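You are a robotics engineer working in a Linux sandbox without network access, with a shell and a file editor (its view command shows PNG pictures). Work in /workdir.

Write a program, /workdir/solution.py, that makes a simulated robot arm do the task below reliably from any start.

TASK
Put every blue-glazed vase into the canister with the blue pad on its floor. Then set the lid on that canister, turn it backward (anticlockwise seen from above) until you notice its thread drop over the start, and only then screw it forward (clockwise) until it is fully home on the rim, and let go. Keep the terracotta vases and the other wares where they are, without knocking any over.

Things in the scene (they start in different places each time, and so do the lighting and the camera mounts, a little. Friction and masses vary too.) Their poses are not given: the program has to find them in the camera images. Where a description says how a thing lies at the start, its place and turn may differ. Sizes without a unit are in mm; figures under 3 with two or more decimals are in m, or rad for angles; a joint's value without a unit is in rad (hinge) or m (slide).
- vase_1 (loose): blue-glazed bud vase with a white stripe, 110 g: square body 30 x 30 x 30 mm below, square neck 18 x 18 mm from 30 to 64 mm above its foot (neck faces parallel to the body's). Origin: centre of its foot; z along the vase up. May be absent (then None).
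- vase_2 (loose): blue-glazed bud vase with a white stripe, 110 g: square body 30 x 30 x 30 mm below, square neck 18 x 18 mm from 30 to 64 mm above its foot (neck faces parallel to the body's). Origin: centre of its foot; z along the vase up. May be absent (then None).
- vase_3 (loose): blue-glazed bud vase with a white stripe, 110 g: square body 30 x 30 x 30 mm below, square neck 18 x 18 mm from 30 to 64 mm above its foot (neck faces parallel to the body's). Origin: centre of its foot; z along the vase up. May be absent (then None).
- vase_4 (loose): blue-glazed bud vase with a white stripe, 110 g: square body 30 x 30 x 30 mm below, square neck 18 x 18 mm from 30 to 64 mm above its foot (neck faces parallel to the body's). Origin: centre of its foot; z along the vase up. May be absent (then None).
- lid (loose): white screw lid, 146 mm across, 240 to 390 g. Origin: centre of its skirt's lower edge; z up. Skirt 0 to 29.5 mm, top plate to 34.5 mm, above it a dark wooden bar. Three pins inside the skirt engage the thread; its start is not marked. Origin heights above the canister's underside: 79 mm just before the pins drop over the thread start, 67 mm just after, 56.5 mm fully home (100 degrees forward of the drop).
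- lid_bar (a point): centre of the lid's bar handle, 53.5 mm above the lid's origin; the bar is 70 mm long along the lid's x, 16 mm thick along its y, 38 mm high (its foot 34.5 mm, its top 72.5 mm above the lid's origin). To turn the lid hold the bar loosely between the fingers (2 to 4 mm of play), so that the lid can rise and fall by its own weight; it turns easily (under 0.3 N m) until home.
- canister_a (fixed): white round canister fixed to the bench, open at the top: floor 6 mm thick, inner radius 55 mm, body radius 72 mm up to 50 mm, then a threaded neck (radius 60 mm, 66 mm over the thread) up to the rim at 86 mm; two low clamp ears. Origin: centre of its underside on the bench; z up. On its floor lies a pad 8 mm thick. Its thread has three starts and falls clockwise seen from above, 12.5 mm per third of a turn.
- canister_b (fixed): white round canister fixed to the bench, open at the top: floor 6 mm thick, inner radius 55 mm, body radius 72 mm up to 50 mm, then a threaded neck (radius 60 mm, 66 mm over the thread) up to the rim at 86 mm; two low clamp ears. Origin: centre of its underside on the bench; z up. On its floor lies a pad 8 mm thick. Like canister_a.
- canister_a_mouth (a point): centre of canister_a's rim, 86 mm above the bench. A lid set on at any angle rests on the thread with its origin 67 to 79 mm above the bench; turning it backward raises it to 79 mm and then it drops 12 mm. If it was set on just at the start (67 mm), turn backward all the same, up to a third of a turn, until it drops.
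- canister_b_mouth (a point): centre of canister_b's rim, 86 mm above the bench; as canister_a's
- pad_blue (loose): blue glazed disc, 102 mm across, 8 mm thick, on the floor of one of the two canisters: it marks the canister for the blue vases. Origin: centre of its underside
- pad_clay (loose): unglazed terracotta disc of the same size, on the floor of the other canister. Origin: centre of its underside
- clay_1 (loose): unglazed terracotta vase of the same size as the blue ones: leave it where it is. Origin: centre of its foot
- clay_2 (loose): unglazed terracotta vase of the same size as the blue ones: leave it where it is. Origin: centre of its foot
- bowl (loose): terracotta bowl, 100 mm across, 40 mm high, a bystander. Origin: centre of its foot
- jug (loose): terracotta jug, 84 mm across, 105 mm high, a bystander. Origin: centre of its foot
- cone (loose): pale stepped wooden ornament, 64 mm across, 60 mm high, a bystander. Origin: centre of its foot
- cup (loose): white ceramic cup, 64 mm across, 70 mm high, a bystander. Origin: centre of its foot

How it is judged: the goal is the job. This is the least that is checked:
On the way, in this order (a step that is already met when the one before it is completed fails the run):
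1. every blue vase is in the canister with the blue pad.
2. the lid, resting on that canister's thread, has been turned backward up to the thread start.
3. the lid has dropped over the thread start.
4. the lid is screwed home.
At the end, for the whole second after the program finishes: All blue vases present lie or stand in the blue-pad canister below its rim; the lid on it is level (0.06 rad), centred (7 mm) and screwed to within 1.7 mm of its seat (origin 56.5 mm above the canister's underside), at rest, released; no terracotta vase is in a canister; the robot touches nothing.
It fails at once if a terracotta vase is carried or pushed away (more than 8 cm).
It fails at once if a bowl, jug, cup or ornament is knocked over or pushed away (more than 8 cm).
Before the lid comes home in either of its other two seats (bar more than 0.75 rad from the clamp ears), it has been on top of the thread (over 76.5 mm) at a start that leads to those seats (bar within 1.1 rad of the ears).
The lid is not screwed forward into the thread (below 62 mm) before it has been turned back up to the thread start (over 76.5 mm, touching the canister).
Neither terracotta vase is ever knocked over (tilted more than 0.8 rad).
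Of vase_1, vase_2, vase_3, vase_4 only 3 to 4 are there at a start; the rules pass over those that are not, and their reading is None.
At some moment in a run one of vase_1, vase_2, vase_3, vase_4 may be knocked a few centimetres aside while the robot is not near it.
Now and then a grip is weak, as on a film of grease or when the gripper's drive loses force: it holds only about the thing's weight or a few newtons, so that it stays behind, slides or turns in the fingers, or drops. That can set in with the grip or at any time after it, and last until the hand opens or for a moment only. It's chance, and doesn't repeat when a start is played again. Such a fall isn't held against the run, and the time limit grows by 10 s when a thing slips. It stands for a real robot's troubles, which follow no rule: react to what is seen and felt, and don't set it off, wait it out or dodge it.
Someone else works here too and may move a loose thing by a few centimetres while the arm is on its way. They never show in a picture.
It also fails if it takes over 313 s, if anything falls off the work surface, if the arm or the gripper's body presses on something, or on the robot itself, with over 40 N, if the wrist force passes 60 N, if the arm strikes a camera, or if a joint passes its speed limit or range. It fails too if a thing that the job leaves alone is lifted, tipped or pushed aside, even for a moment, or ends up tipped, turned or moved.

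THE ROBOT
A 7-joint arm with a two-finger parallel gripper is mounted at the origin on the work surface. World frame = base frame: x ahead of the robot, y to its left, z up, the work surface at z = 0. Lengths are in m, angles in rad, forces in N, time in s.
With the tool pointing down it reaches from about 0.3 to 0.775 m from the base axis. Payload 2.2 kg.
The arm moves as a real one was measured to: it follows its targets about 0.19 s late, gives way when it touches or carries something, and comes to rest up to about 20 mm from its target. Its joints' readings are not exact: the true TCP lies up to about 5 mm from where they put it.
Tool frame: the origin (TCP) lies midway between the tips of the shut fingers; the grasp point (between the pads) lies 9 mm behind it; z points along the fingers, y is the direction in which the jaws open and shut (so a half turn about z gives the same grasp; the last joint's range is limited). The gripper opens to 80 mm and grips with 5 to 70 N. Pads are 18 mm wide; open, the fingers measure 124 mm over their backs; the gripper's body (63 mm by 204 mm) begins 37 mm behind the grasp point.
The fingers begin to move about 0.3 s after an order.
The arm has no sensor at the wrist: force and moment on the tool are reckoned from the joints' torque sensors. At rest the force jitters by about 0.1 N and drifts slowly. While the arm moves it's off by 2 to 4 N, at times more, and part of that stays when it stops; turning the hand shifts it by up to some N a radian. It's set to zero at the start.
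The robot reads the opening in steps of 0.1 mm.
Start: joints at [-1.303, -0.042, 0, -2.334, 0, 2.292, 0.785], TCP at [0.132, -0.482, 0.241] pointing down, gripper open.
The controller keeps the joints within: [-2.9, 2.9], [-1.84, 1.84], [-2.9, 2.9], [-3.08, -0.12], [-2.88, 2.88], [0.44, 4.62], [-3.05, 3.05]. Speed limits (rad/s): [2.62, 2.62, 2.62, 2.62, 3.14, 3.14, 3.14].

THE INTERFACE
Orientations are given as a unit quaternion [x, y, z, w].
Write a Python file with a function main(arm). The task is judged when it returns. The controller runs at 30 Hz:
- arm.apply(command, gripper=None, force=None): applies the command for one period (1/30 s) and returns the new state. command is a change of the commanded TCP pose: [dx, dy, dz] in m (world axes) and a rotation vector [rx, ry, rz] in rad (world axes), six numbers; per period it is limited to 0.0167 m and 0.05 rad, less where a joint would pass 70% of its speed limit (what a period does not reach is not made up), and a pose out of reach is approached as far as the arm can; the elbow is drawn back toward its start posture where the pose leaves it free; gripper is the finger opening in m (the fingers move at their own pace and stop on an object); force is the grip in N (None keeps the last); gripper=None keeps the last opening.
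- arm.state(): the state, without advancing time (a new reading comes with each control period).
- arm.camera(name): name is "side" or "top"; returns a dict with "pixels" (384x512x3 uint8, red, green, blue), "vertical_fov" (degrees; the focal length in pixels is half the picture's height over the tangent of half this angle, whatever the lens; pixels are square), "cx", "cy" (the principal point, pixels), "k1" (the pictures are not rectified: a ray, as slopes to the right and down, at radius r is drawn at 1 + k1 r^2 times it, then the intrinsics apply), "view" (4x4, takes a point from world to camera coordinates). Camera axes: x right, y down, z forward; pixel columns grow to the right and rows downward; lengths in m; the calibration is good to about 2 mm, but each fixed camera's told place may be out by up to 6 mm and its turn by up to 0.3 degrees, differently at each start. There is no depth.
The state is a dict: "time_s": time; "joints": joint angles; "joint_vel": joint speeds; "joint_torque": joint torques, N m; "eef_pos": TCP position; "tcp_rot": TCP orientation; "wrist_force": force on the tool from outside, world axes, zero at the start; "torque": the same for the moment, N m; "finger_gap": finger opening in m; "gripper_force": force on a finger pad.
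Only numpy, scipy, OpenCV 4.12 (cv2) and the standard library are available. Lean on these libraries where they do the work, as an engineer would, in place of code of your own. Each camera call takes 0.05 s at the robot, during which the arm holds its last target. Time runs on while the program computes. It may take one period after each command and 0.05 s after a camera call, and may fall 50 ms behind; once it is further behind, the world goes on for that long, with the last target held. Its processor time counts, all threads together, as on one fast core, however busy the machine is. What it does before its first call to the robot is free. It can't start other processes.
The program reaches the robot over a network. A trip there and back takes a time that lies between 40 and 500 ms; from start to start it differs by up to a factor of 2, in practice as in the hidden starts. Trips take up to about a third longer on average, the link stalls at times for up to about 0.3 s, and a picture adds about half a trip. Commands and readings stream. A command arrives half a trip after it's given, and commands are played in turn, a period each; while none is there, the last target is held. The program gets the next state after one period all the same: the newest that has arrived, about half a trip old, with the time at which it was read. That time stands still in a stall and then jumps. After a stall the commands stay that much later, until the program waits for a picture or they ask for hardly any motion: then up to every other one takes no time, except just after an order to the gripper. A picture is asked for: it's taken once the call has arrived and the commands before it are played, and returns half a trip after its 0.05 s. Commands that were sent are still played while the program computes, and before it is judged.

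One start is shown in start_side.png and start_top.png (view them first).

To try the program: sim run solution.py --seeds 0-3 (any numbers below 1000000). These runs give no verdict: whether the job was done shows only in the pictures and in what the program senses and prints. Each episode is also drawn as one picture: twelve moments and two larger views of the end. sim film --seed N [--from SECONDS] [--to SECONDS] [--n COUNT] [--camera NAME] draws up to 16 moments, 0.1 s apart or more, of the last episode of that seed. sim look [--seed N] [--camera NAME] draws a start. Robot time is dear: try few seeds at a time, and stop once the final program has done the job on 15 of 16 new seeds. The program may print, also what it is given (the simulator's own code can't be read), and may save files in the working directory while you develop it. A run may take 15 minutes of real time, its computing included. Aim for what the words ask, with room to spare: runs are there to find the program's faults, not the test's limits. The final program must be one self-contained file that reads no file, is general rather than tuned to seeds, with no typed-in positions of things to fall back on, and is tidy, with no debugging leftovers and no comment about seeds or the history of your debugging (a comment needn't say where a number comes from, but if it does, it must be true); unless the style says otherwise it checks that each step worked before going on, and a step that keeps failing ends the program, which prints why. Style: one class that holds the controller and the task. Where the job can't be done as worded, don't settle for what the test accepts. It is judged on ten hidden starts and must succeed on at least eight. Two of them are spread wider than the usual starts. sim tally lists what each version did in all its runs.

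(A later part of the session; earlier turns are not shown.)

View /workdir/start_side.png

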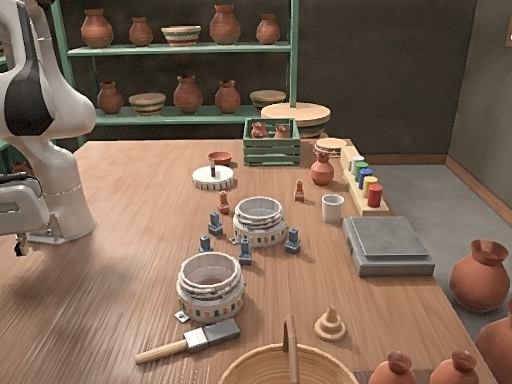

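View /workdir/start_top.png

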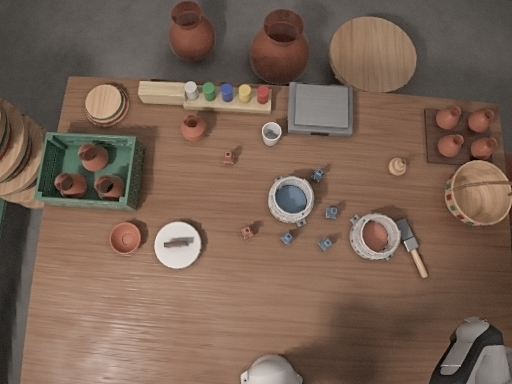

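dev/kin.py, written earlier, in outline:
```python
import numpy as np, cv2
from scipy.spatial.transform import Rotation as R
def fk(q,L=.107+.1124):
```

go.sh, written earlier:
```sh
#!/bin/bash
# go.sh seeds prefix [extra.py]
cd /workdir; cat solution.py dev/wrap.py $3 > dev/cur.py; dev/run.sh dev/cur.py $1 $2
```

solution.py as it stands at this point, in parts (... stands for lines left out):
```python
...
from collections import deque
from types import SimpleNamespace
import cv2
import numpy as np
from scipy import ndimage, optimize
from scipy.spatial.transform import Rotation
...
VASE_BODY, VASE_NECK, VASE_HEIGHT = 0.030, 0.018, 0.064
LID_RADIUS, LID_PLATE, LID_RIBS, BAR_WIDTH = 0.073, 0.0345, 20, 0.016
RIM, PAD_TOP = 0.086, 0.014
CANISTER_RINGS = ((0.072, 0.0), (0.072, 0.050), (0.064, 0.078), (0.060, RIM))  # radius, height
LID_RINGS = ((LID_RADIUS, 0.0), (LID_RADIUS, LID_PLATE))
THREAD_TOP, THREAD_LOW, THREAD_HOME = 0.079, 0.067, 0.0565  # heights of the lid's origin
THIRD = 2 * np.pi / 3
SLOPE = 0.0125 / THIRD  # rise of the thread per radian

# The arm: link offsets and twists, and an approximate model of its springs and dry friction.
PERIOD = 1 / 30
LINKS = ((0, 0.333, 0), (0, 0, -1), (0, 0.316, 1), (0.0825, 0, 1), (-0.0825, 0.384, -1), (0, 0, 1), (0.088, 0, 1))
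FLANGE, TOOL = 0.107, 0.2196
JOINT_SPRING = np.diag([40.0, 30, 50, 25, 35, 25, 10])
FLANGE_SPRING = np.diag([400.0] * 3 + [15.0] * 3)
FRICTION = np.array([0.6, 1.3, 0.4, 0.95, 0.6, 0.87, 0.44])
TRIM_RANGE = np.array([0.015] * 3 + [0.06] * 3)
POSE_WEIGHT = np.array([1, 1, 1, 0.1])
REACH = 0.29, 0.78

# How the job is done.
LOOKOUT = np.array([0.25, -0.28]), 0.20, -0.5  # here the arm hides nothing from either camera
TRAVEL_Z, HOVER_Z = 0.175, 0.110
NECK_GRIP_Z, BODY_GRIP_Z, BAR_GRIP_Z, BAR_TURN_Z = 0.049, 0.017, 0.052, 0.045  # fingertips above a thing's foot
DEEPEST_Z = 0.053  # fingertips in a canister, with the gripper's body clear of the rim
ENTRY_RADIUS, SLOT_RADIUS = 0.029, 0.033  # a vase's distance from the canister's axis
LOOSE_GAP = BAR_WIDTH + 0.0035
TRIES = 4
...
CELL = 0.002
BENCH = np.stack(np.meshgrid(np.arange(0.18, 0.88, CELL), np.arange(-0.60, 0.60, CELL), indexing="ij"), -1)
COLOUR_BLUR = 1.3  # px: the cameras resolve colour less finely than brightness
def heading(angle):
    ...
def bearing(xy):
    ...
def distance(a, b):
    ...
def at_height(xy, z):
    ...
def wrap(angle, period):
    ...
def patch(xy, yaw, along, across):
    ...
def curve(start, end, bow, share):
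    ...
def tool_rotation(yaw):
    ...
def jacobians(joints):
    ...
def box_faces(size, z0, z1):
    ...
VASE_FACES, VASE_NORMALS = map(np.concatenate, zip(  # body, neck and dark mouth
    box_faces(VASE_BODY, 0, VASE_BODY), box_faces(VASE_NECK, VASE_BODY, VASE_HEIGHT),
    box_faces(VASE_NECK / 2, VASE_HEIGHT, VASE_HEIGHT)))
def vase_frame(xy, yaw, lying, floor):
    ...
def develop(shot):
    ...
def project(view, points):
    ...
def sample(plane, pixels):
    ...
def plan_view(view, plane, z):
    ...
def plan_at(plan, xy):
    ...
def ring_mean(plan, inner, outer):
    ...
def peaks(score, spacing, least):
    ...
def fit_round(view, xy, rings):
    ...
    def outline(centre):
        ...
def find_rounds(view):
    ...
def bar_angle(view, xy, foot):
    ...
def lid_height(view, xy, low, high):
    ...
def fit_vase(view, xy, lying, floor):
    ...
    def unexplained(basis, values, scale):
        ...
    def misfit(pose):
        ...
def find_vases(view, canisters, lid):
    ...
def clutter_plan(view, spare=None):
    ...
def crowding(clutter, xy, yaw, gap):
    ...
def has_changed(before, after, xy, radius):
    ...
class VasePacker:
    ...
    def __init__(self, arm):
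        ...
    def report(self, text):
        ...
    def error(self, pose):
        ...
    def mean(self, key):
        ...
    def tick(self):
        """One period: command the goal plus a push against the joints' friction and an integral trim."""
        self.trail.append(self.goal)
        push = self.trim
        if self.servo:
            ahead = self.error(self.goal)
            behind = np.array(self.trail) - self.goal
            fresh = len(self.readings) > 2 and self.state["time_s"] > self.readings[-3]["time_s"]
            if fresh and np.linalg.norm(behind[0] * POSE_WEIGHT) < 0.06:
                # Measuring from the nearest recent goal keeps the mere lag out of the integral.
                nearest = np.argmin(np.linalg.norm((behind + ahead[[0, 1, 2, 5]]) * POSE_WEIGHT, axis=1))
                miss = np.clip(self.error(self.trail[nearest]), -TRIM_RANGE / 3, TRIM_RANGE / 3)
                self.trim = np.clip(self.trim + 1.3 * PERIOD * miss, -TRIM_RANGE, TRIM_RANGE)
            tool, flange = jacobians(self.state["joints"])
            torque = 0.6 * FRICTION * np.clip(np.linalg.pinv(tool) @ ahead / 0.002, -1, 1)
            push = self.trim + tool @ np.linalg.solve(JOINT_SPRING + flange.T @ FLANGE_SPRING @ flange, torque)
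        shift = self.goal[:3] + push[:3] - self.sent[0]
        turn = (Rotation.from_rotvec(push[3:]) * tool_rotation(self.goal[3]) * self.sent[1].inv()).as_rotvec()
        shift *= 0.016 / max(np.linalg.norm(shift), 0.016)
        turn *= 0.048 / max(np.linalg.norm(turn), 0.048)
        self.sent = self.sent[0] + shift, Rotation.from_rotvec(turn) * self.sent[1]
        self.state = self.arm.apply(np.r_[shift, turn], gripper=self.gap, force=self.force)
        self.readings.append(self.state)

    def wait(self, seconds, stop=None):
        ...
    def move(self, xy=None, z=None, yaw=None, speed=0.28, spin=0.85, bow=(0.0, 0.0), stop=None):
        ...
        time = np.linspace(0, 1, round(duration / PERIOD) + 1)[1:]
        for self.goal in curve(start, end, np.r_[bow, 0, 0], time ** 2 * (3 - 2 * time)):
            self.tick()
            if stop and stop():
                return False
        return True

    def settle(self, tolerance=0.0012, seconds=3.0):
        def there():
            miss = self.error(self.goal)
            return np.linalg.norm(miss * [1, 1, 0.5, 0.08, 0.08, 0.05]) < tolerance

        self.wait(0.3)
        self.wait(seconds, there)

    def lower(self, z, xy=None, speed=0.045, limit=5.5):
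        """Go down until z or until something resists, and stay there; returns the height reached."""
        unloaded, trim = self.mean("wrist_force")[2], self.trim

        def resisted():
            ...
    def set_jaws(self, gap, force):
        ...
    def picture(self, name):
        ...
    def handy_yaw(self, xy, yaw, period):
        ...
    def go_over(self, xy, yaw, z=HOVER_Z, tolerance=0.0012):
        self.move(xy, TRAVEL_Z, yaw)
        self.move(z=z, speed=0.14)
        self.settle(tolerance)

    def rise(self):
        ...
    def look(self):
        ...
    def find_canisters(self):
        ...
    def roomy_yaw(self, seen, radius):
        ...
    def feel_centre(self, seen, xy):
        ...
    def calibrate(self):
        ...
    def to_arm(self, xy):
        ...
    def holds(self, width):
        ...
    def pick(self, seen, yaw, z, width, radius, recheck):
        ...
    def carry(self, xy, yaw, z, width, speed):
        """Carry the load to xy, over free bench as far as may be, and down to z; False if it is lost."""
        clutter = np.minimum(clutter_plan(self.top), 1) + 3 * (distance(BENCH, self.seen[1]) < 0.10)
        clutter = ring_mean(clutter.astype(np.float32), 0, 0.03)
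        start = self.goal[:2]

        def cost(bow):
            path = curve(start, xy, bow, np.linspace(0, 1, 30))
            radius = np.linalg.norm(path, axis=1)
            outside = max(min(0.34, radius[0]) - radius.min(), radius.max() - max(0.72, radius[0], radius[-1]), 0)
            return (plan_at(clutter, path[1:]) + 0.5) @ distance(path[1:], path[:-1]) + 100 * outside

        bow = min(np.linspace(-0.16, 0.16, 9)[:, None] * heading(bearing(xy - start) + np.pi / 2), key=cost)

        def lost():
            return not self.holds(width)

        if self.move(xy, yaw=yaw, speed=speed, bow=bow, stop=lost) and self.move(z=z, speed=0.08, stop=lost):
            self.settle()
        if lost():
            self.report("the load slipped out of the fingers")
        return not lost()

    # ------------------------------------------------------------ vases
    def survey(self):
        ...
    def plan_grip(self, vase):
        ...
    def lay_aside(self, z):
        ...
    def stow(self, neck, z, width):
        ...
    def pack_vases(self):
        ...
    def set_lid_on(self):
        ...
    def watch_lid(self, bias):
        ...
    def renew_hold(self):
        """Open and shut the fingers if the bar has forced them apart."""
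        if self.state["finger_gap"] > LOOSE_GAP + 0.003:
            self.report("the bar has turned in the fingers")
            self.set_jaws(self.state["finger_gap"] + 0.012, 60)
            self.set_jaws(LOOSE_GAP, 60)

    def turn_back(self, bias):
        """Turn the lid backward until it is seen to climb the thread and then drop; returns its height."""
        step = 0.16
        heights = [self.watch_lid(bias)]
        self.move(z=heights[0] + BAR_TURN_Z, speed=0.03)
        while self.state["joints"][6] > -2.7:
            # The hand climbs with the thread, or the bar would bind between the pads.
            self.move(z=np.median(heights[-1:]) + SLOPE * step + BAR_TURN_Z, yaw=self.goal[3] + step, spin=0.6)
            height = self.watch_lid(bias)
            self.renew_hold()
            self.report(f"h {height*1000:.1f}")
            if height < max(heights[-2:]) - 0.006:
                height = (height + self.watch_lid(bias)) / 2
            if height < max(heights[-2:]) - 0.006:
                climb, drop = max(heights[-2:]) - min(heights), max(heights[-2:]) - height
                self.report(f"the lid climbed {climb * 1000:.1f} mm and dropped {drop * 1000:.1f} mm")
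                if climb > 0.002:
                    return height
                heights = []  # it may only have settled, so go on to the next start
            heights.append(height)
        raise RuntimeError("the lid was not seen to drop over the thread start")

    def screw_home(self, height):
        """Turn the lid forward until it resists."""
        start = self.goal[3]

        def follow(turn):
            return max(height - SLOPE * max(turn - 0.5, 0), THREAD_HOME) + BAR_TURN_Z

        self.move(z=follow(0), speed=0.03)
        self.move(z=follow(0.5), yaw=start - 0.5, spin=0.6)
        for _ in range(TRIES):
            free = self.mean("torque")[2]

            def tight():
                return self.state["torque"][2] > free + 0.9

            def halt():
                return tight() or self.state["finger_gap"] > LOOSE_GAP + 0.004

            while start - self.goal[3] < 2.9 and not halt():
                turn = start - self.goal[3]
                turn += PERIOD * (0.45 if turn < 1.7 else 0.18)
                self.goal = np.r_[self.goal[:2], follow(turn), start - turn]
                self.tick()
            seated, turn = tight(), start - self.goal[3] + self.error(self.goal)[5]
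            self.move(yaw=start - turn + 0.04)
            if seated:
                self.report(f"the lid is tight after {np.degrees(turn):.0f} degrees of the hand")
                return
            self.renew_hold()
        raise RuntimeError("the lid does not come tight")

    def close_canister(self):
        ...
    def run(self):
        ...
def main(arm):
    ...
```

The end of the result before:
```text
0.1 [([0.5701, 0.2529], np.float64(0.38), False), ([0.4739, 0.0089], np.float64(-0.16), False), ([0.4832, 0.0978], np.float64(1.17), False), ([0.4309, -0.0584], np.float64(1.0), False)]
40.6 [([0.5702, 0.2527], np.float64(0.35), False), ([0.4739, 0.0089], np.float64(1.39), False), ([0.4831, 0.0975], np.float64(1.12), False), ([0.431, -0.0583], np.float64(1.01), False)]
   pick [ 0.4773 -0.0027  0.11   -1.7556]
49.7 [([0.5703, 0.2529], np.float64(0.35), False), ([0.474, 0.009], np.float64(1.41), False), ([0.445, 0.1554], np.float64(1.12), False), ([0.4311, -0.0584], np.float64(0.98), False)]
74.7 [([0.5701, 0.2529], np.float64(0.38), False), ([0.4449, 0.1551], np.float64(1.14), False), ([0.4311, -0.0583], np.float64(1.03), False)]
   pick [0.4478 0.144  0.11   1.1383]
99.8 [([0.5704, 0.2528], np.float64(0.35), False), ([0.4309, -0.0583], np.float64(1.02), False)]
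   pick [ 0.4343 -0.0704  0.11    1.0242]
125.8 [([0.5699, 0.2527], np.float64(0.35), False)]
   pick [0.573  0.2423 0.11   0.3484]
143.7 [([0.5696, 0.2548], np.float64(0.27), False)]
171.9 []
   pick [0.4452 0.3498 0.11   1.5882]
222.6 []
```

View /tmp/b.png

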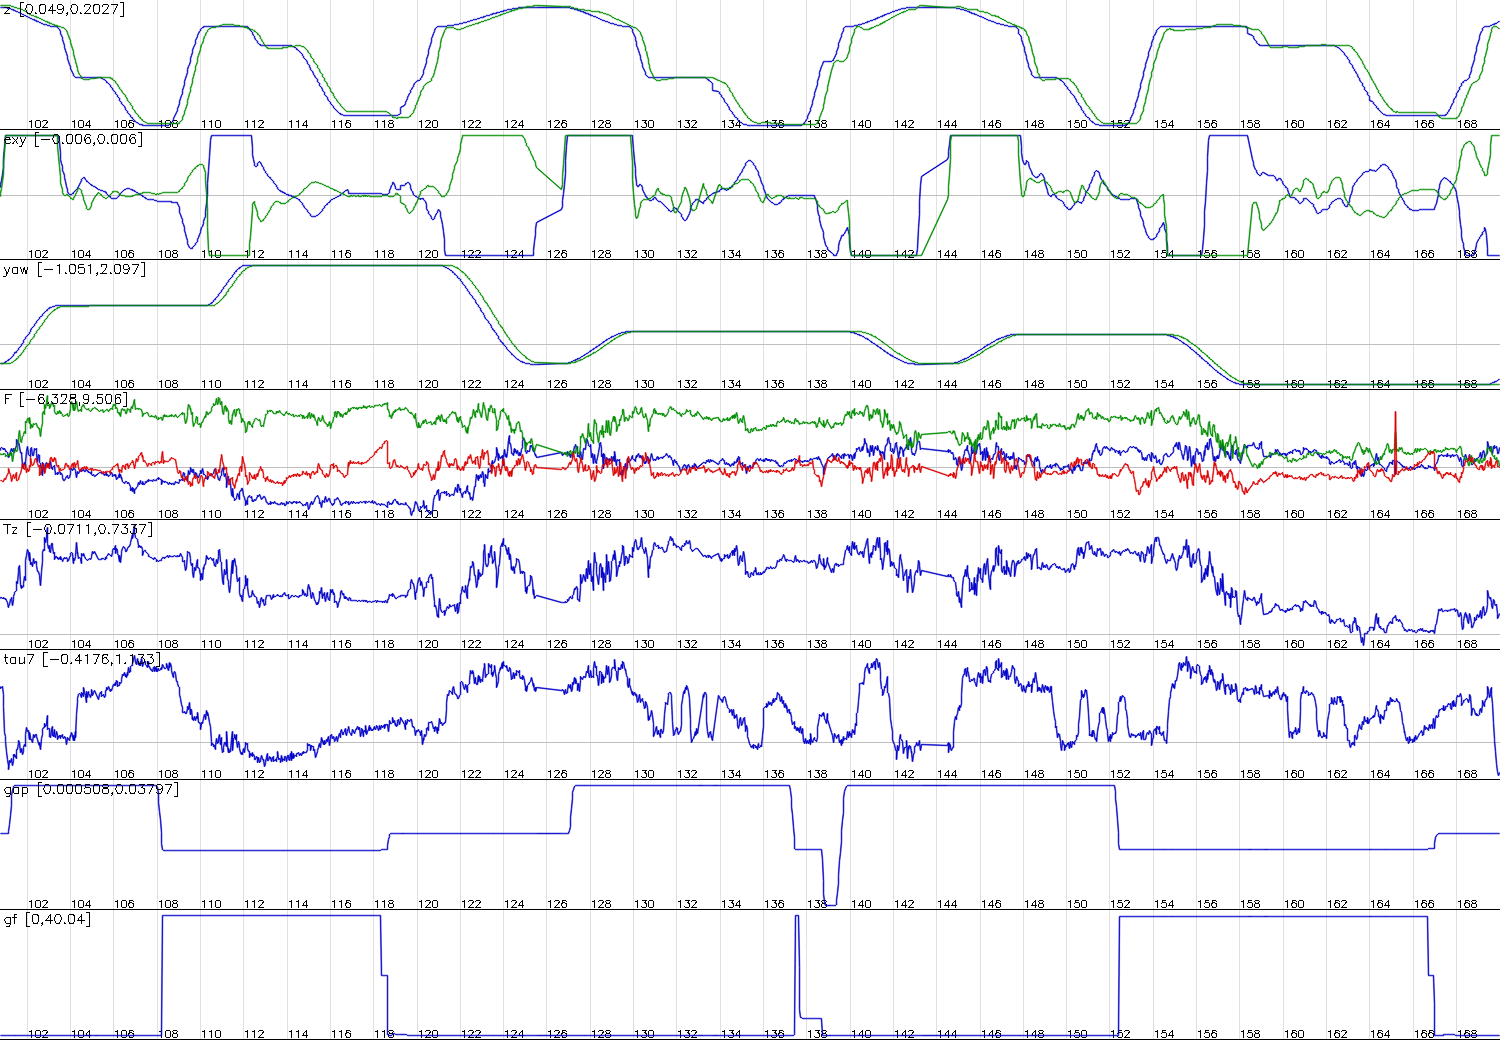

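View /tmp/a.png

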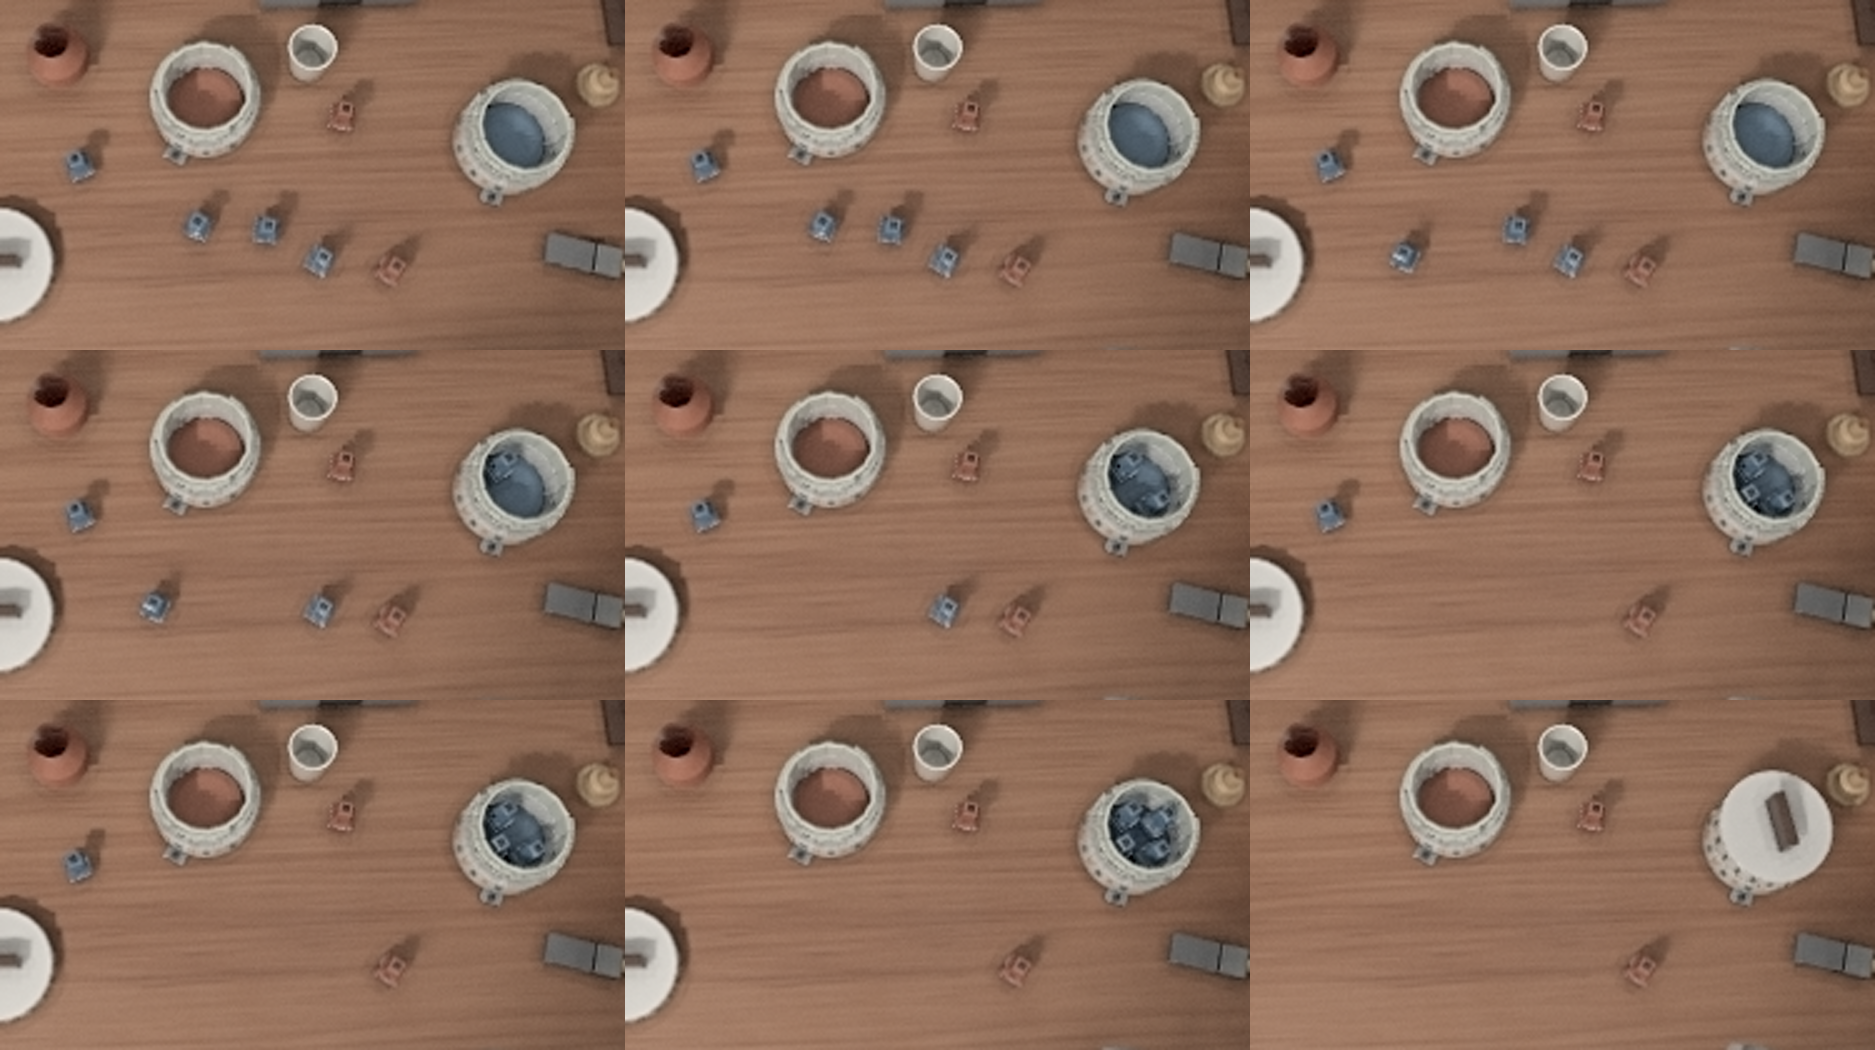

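```bash
cd /workdir; cat > dev/trk.py <<'E'
import sys,pickle; sys.path[:0]=['dev','.']
from kin import *; from solution import *
log,pics=pickle.load(open(sys.argv[1],'rb')); t0,t1=map(float,sys.argv[2:4])
L=[l for l in log if t0<l[0]['time_s']<t1]; g=lambda k:np.array([l[0][k] for l in L]); G=np.array([l[1] for l in L]); X=g('eef_pos')
rad=G[:,:2]/np.linalg.norm(G[:,:2],axis=1)[:,None]; tan=rad@[[0,1],[-1,0]]; e=G[:,:2]-X[:,:2]
er=(R.from_euler('ZX',np.c_[G[:,3],G[:,3]*0+np.pi])*R.from_quat(g('tcp_rot')).inv()).as_rotvec(); T=np.array([l[2] for l in L])
rt=lambda e:np.c_[(e*rad).sum(1),(e*tan).sum(1)]
plot('/tmp/b.png',g('time_s'),[('z',np.c_[G[:,2],X[:,2]]),('e rad,tan,z',np.c_[rt(e),G[:,2]-X[:,2]].clip(-.005,.005)),('erot',er.clip(-.02,.02)),('trim',np.c_[rt(T[:,:2]),T[:,2]]),('trimrot',T[:,3:]),('q3',g('joints')[:,2]),('F',g('wrist_force')),('Tz',g('torque')[:,2]),('gf',g('gripper_force').clip(0,20))],H=140)
E
python3 dev/trk.py data/a_1.pkl 126 168; python3 - <<'E'
import pickle,numpy as np
for s in range(1,5):
    log,pics=pickle.load(open(f'data/a_{s}.pkl','rb'))
    print(s,[(round(a[0]['time_s']),round(a[0]['finger_gap']*1e3,1),round(a[0]['eef_pos'][2]*1e3,1)) for a,b in zip(log,log[1:]) if a[3][0]==.08 and b[3][0]==.04])
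E
```

View /tmp/b.png

```text
1 [(8, 57.1, np.float64(52.6)), (13, 60.7, np.float64(52.4)), (18, 60.5, np.float64(52.4)), (28, 62.6, np.float64(54.6)), (33, 60.2, np.float64(50.0))]
2 [(7, 59.1, np.float64(52.4)), (13, 60.7, np.float64(52.1)), (19, 60.2, np.float64(51.0)), (29, 63.4, np.float64(54.4)), (35, 60.5, np.float64(51.5))]
3 [(9, 60.1, np.float64(51.9)), (14, 60.3, np.float64(51.7)), (24, 61.5, np.float64(54.2)), (29, 59.8, np.float64(51.2))]
4 [(8, 58.5, np.float64(50.9)), (14, 63.9, np.float64(55.4)), (19, 60.2, np.float64(51.8)), (30, 61.3, np.float64(53.5)), (35, 60.3, np.float64(50.7))]
```

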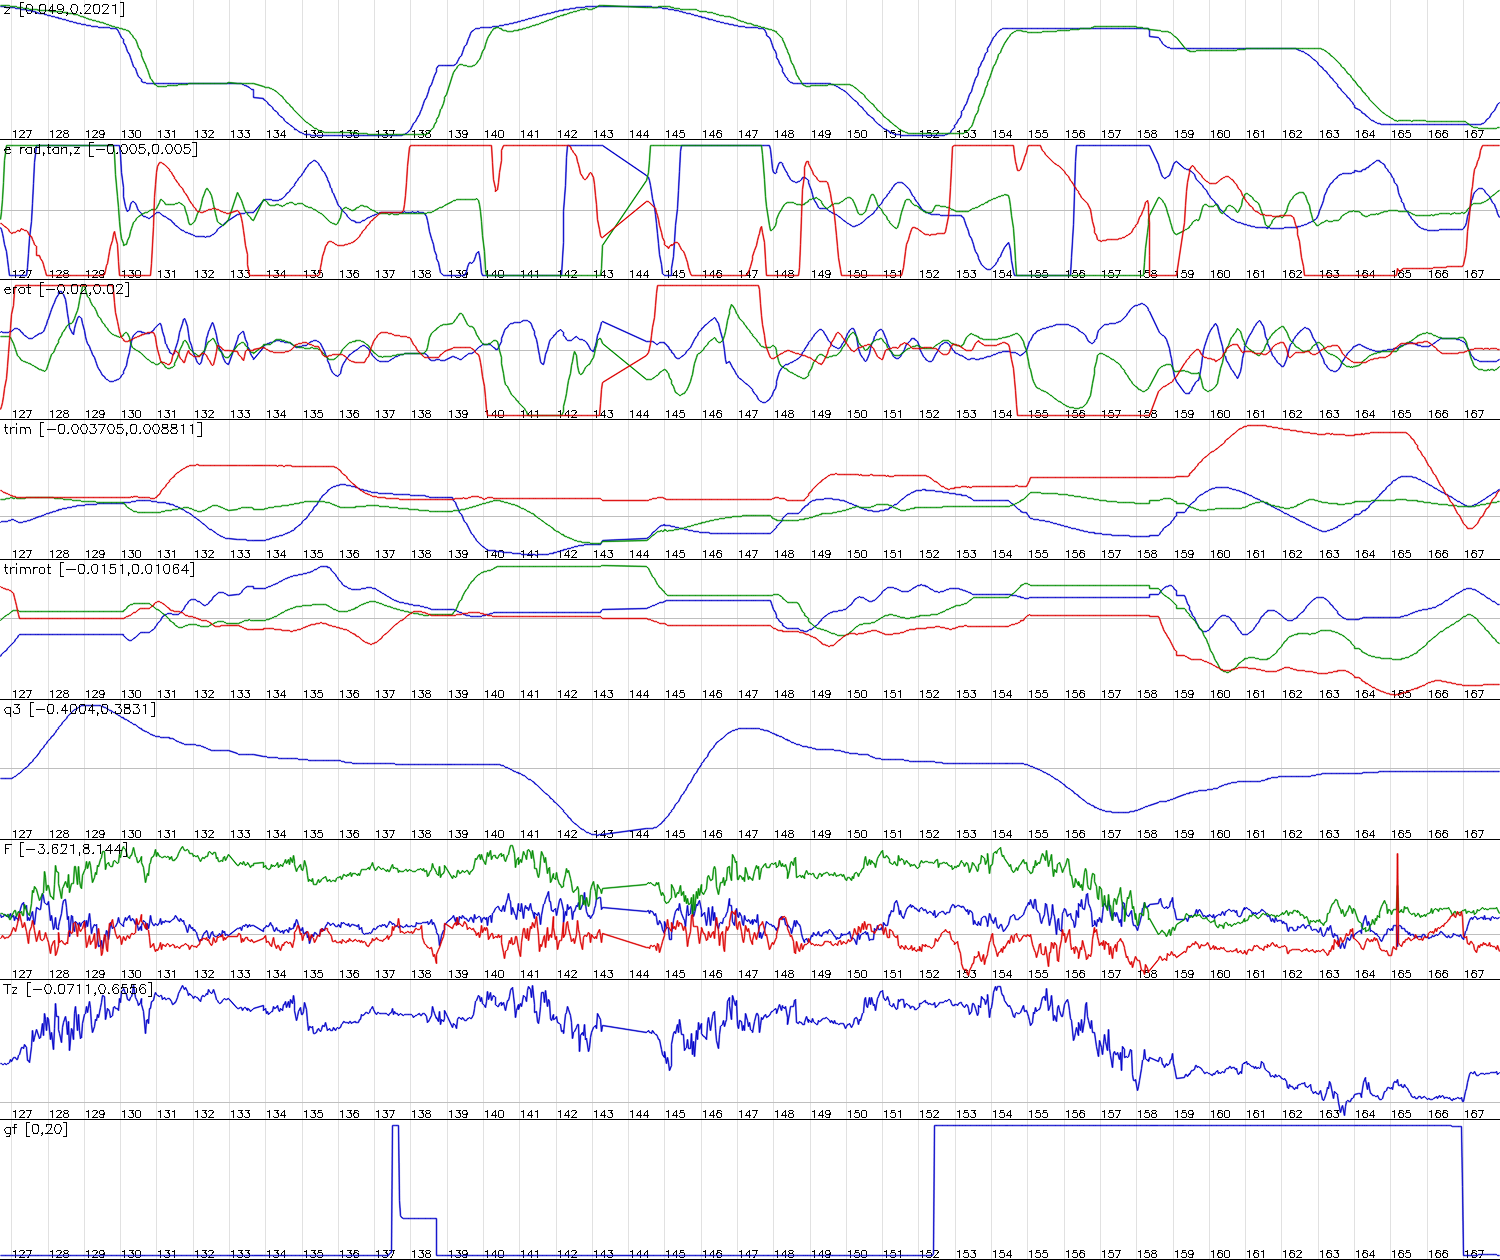

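```bash
cd /workdir; python3 - <<'E'
s=open('solution.py').read()
def rep(a,b):
    global s
    assert s.count(a)==1,(s.count(a),a); s=s.replace(a,b)
rep("FRICTION = np.array([0.6, 1.3, 0.4, 0.95, 0.6, 0.87, 0.44])","FRICTION_PUSH = np.array([0.3, 0.75, 0.2, 0.55, 0.18, 0.5, 0.22])  # N m, less than each joint's friction")
rep("torque = 0.6 * FRICTION *","torque = FRICTION_PUSH *")
rep("            if fresh and np.linalg","            binding = self.gap == LOOSE_GAP and self.state[\"gripper_force\"] > 1.0\n            if fresh and not binding and np.linalg")
rep('''    def settle(self, tolerance=0.0012, seconds=3.0):
        def there():
            miss = self.error(self.goal)
            return np.linalg.norm(miss * [1, 1, 0.5, 0.08, 0.08, 0.05]) < tolerance

        self.wait(0.3)
        self.wait(seconds, there)
''','''    def settle(self, tolerance=0.0012, seconds=3.0, sink=0.0):
        """Wait for the hand to arrive.  Up to sink below the goal will do: it spares the joints a reversal."""
        lowest, calm = self.goal[2] - sink, 0
        for _ in range(round(seconds / PERIOD)):
            self.goal = np.r_[self.goal[:2], np.clip(self.state["eef_pos"][2], lowest, self.goal[2]), self.goal[3]]
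            self.tick()
            miss = np.linalg.norm(self.error(self.goal) * [1, 1, 0.3, 0.07, 0.07, 0.04])
            calm = calm + 1 if miss < tolerance else 0
            if calm > 6:
                return
''')
rep('''        self.move(z=z, speed=0.14)
        self.settle(tolerance)''','''        self.move(z=z, speed=0.11)
        self.settle(tolerance, sink=0.006)''')
rep('''stop=lost):
            self.settle()''','''stop=lost):
            self.settle(sink=0.006)''')
a=s.index("    def turn_back(self, bias):"); b=s.index("    def screw_home")
s=s[:a]+'''    def nudge_back(self, bias):
        """Turn the lid backward by one step and ease off, so that it lies free; returns its height.

        While it is being turned the bar sticks to the pads, so the hand climbs with the thread.
        """
        self.move(z=self.goal[2] + SLOPE * TURN_STEP, yaw=self.goal[3] + TURN_STEP + EASE_OFF)
        self.wait(0.1)
        self.renew_hold()
        self.move(yaw=self.goal[3] - EASE_OFF)
        height = self.watch_lid(bias)
        self.report(f"h {height*1000:.1f} gf {self.state['gripper_force']:.1f} {(self.error(self.goal)[:3]*1000).round(1)}")
        return height

    def turn_back(self, bias):
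        """Turn the lid backward until it is seen to drop over the thread start; returns its height."""
        heights = [self.watch_lid(bias)]
        while self.state["joints"][6] > -2.5:
            if len(heights) == 1:
                self.move(z=heights[0] + BAR_TURN_Z, speed=0.03)
                self.settle(0.002, 1.5)
            heights.append(self.nudge_back(bias))
            top = max(heights[-4:])
            if heights[-1] < top - 0.005:
                heights.append(self.nudge_back(bias))  # takes all three pins past their starts
                if heights[-1] < top - 0.007:
                    if len(heights) > 4:
                        self.report(f"the lid dropped from {top * 1000:.0f} to {heights[-1] * 1000:.0f} mm")
                        return heights[-1]
                    heights = heights[-1:]  # it fell before it had really been turned: go on to the next start
        raise RuntimeError("the lid was not seen to drop over the thread start")

'''+s[b:]
rep("TRIES = 4","TURN_STEP, EASE_OFF = 0.19, 0.09\nTRIES = 4")
rep('''        self.move(z=follow(0), speed=0.03)
''','''        self.move(z=follow(0), speed=0.03)
        self.settle(0.002, 1.5)
''')
open('solution.py','w').write(s)
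E
cat > dev/x_tol.py <<'E'
class Packer(VasePacker):
    def run(s):
        s.calibrate(); s.look(); c=s.felt[0]
        seen=find_rounds(s.top)['lid']; assert s.pick(seen,bar_angle(s.top,seen,0),BAR_GRIP_Z,BAR_WIDTH,LID_RADIUS,False)
        yaw=bearing(c)-.9; s.carry(c,yaw,BAR_GRIP_Z+.102,BAR_WIDTH,.2)
        for d,a in ((0,0),(4,0),(-4,0),(4,1.57),(-4,1.57),(7,0),(-7,0)):
            s.move(c+d*1e-3*heading(yaw+a),BAR_GRIP_Z+.102,speed=.06); s.settle(sink=.006)
            z=s.lower(BAR_GRIP_Z+THREAD_LOW-.004,speed=.02,limit=5)-BAR_GRIP_Z
            s.report(f'off {d} {a} rest {z*1e3:.1f} err {(s.error(s.goal)*1e3).round(1)}'); s.move(z=BAR_GRIP_Z+.11,speed=.06)
        s.move(c,BAR_GRIP_Z+.102,speed=.06); s.settle(sink=.006)
        held = s.state["eef_pos"][2] - BAR_GRIP_Z
        bias = lid_height(s.picture("side"), c, held - 0.02, held + 0.02) - held
        s.lower(BAR_GRIP_Z+THREAD_LOW-.004,speed=.02,limit=5); s.set_jaws(LOOSE_GAP,60)
        s.screw_home(s.turn_back(bias)); s.set_jaws(.04,20); s.report(f"home {s.watch_lid(bias)*1000:.1f}"); s.look()
E
dev/go.sh 2,4 t dev/x_tol.py
```

```text
seed 2: ran (127.37 s, 0.36 s of it while the program computed)
  peaks (forces smoothed over 0.04 s; joint_speed as a share of its limit): {'wrist_N': 15.99, 'joint_speed': 0.45}; upsets: ['vase_1 was moved 19 mm at 3.2 s', 'vase_4 knocked at 55.1 s']
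  printed:
      37.6 s  canisters felt [[-7.3, 0.5], [-6.2, -1.2]] mm from where they are seen
      60.8 s  off 0 0 rest 76.2 err [ 0.3  0.   0.   0.5  1.2 -0.9]
      66.8 s  off 4 0 rest 76.2 err [-1.2  0.5  0.   1.2  0.2 -0.6]
      72.4 s  off -4 0 rest 76.1 err [-0.7  0.8  0.   3.4  4.8 -0.6]
      78.1 s  off 4 1.57 rest 82.4 err [-1.5  0.2  0.   0.8  1.3 -1.1]
      82.6 s  off -4 1.57 rest 76.1 err [-0.4  0.1  0.   2.   1.9  0.2]
      87.7 s  off 7 0 rest 81.8 err [-1.1  0.7  0.   0.9  0.3 -1.4]
      93.1 s  off -7 0 rest 81.2 err [-1.2  0.7  0.   5.3  8.1 -0.9]
     102.7 s  h 76.0 gf 0.0 [ 0.8  1.7 -0.9]
     104.4 s  h 75.5 gf 0.0 [-0.9 -0.1 -0.7]
     106.2 s  h 76.5 gf 0.0 [-1.2  0.2 -0.5]
     107.9 s  h 67.5 gf 0.0 [-0.8  0.4  0.8]
     109.6 s  h 68.0 gf 0.0 [-0.4  0.2  1. ]
     109.6 s  the lid dropped from 77 to 68 mm
     125.8 s  stopped: the lid does not come tight
seed 4: ran (135.68 s, 0.47 s of it while the program computed)
  peaks (forces smoothed over 0.04 s; joint_speed as a share of its limit): {'wrist_N': 13.39, 'joint_speed': 0.26}
  printed:
      38.8 s  canisters felt [[5.3, -0.5], [3.0, -1.0]] mm from where they are seen
      62.0 s  off 0 0 rest 73.8 err [-1.   0.7  0.   1.6  3.7 -0.4]
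      67.8 s  off 4 0 rest 73.5 err [-0.6 -0.8  0.   0.4  0.9  0.2]
      74.4 s  off -4 0 rest 73.9 err [-1.   0.6  0.   2.3  5.4 -0.7]
      80.7 s  off 4 1.57 rest 82.7 err [-1.6  0.6  0.   0.4  0.8  0.1]
      85.3 s  off -4 1.57 rest 73.6 err [-0.7  0.8  0.   2.7  4.1  2. ]
      90.9 s  off 7 0 rest 81.7 err [-0.8  0.8  0.   1.2  0.8 -0.2]
      96.2 s  off -7 0 rest 82.8 err [-1.4  0.3  0.   2.6  9.  -0.4]
     106.7 s  h 72.5 gf 0.1 [ 0.3  0.1 -0.8]
     108.4 s  h 75.5 gf 0.0 [-0.6  0.2 -0.5]
     110.5 s  h 75.5 gf 0.1 [-0.8  0.7 -0.4]
     112.3 s  h 77.5 gf 0.1 [-1.3  0.4 -0.2]
     114.0 s  h 78.5 gf 0.2 [-0.8  0.5  0.4]
     115.7 s  h 68.0 gf 0.0 [0.1 0.2 1.1]
     117.4 s  h 70.0 gf 0.0 [-0.1 -0.1  1. ]
     117.4 s  the lid dropped from 79 to 70 mm
     134.1 s  stopped: the lid does not come tight
seed 2 drawn, picture: /workdir/pics/film_27_2.png
seed 4 drawn, picture: /workdir/pics/film_27_4.png
2 run
```

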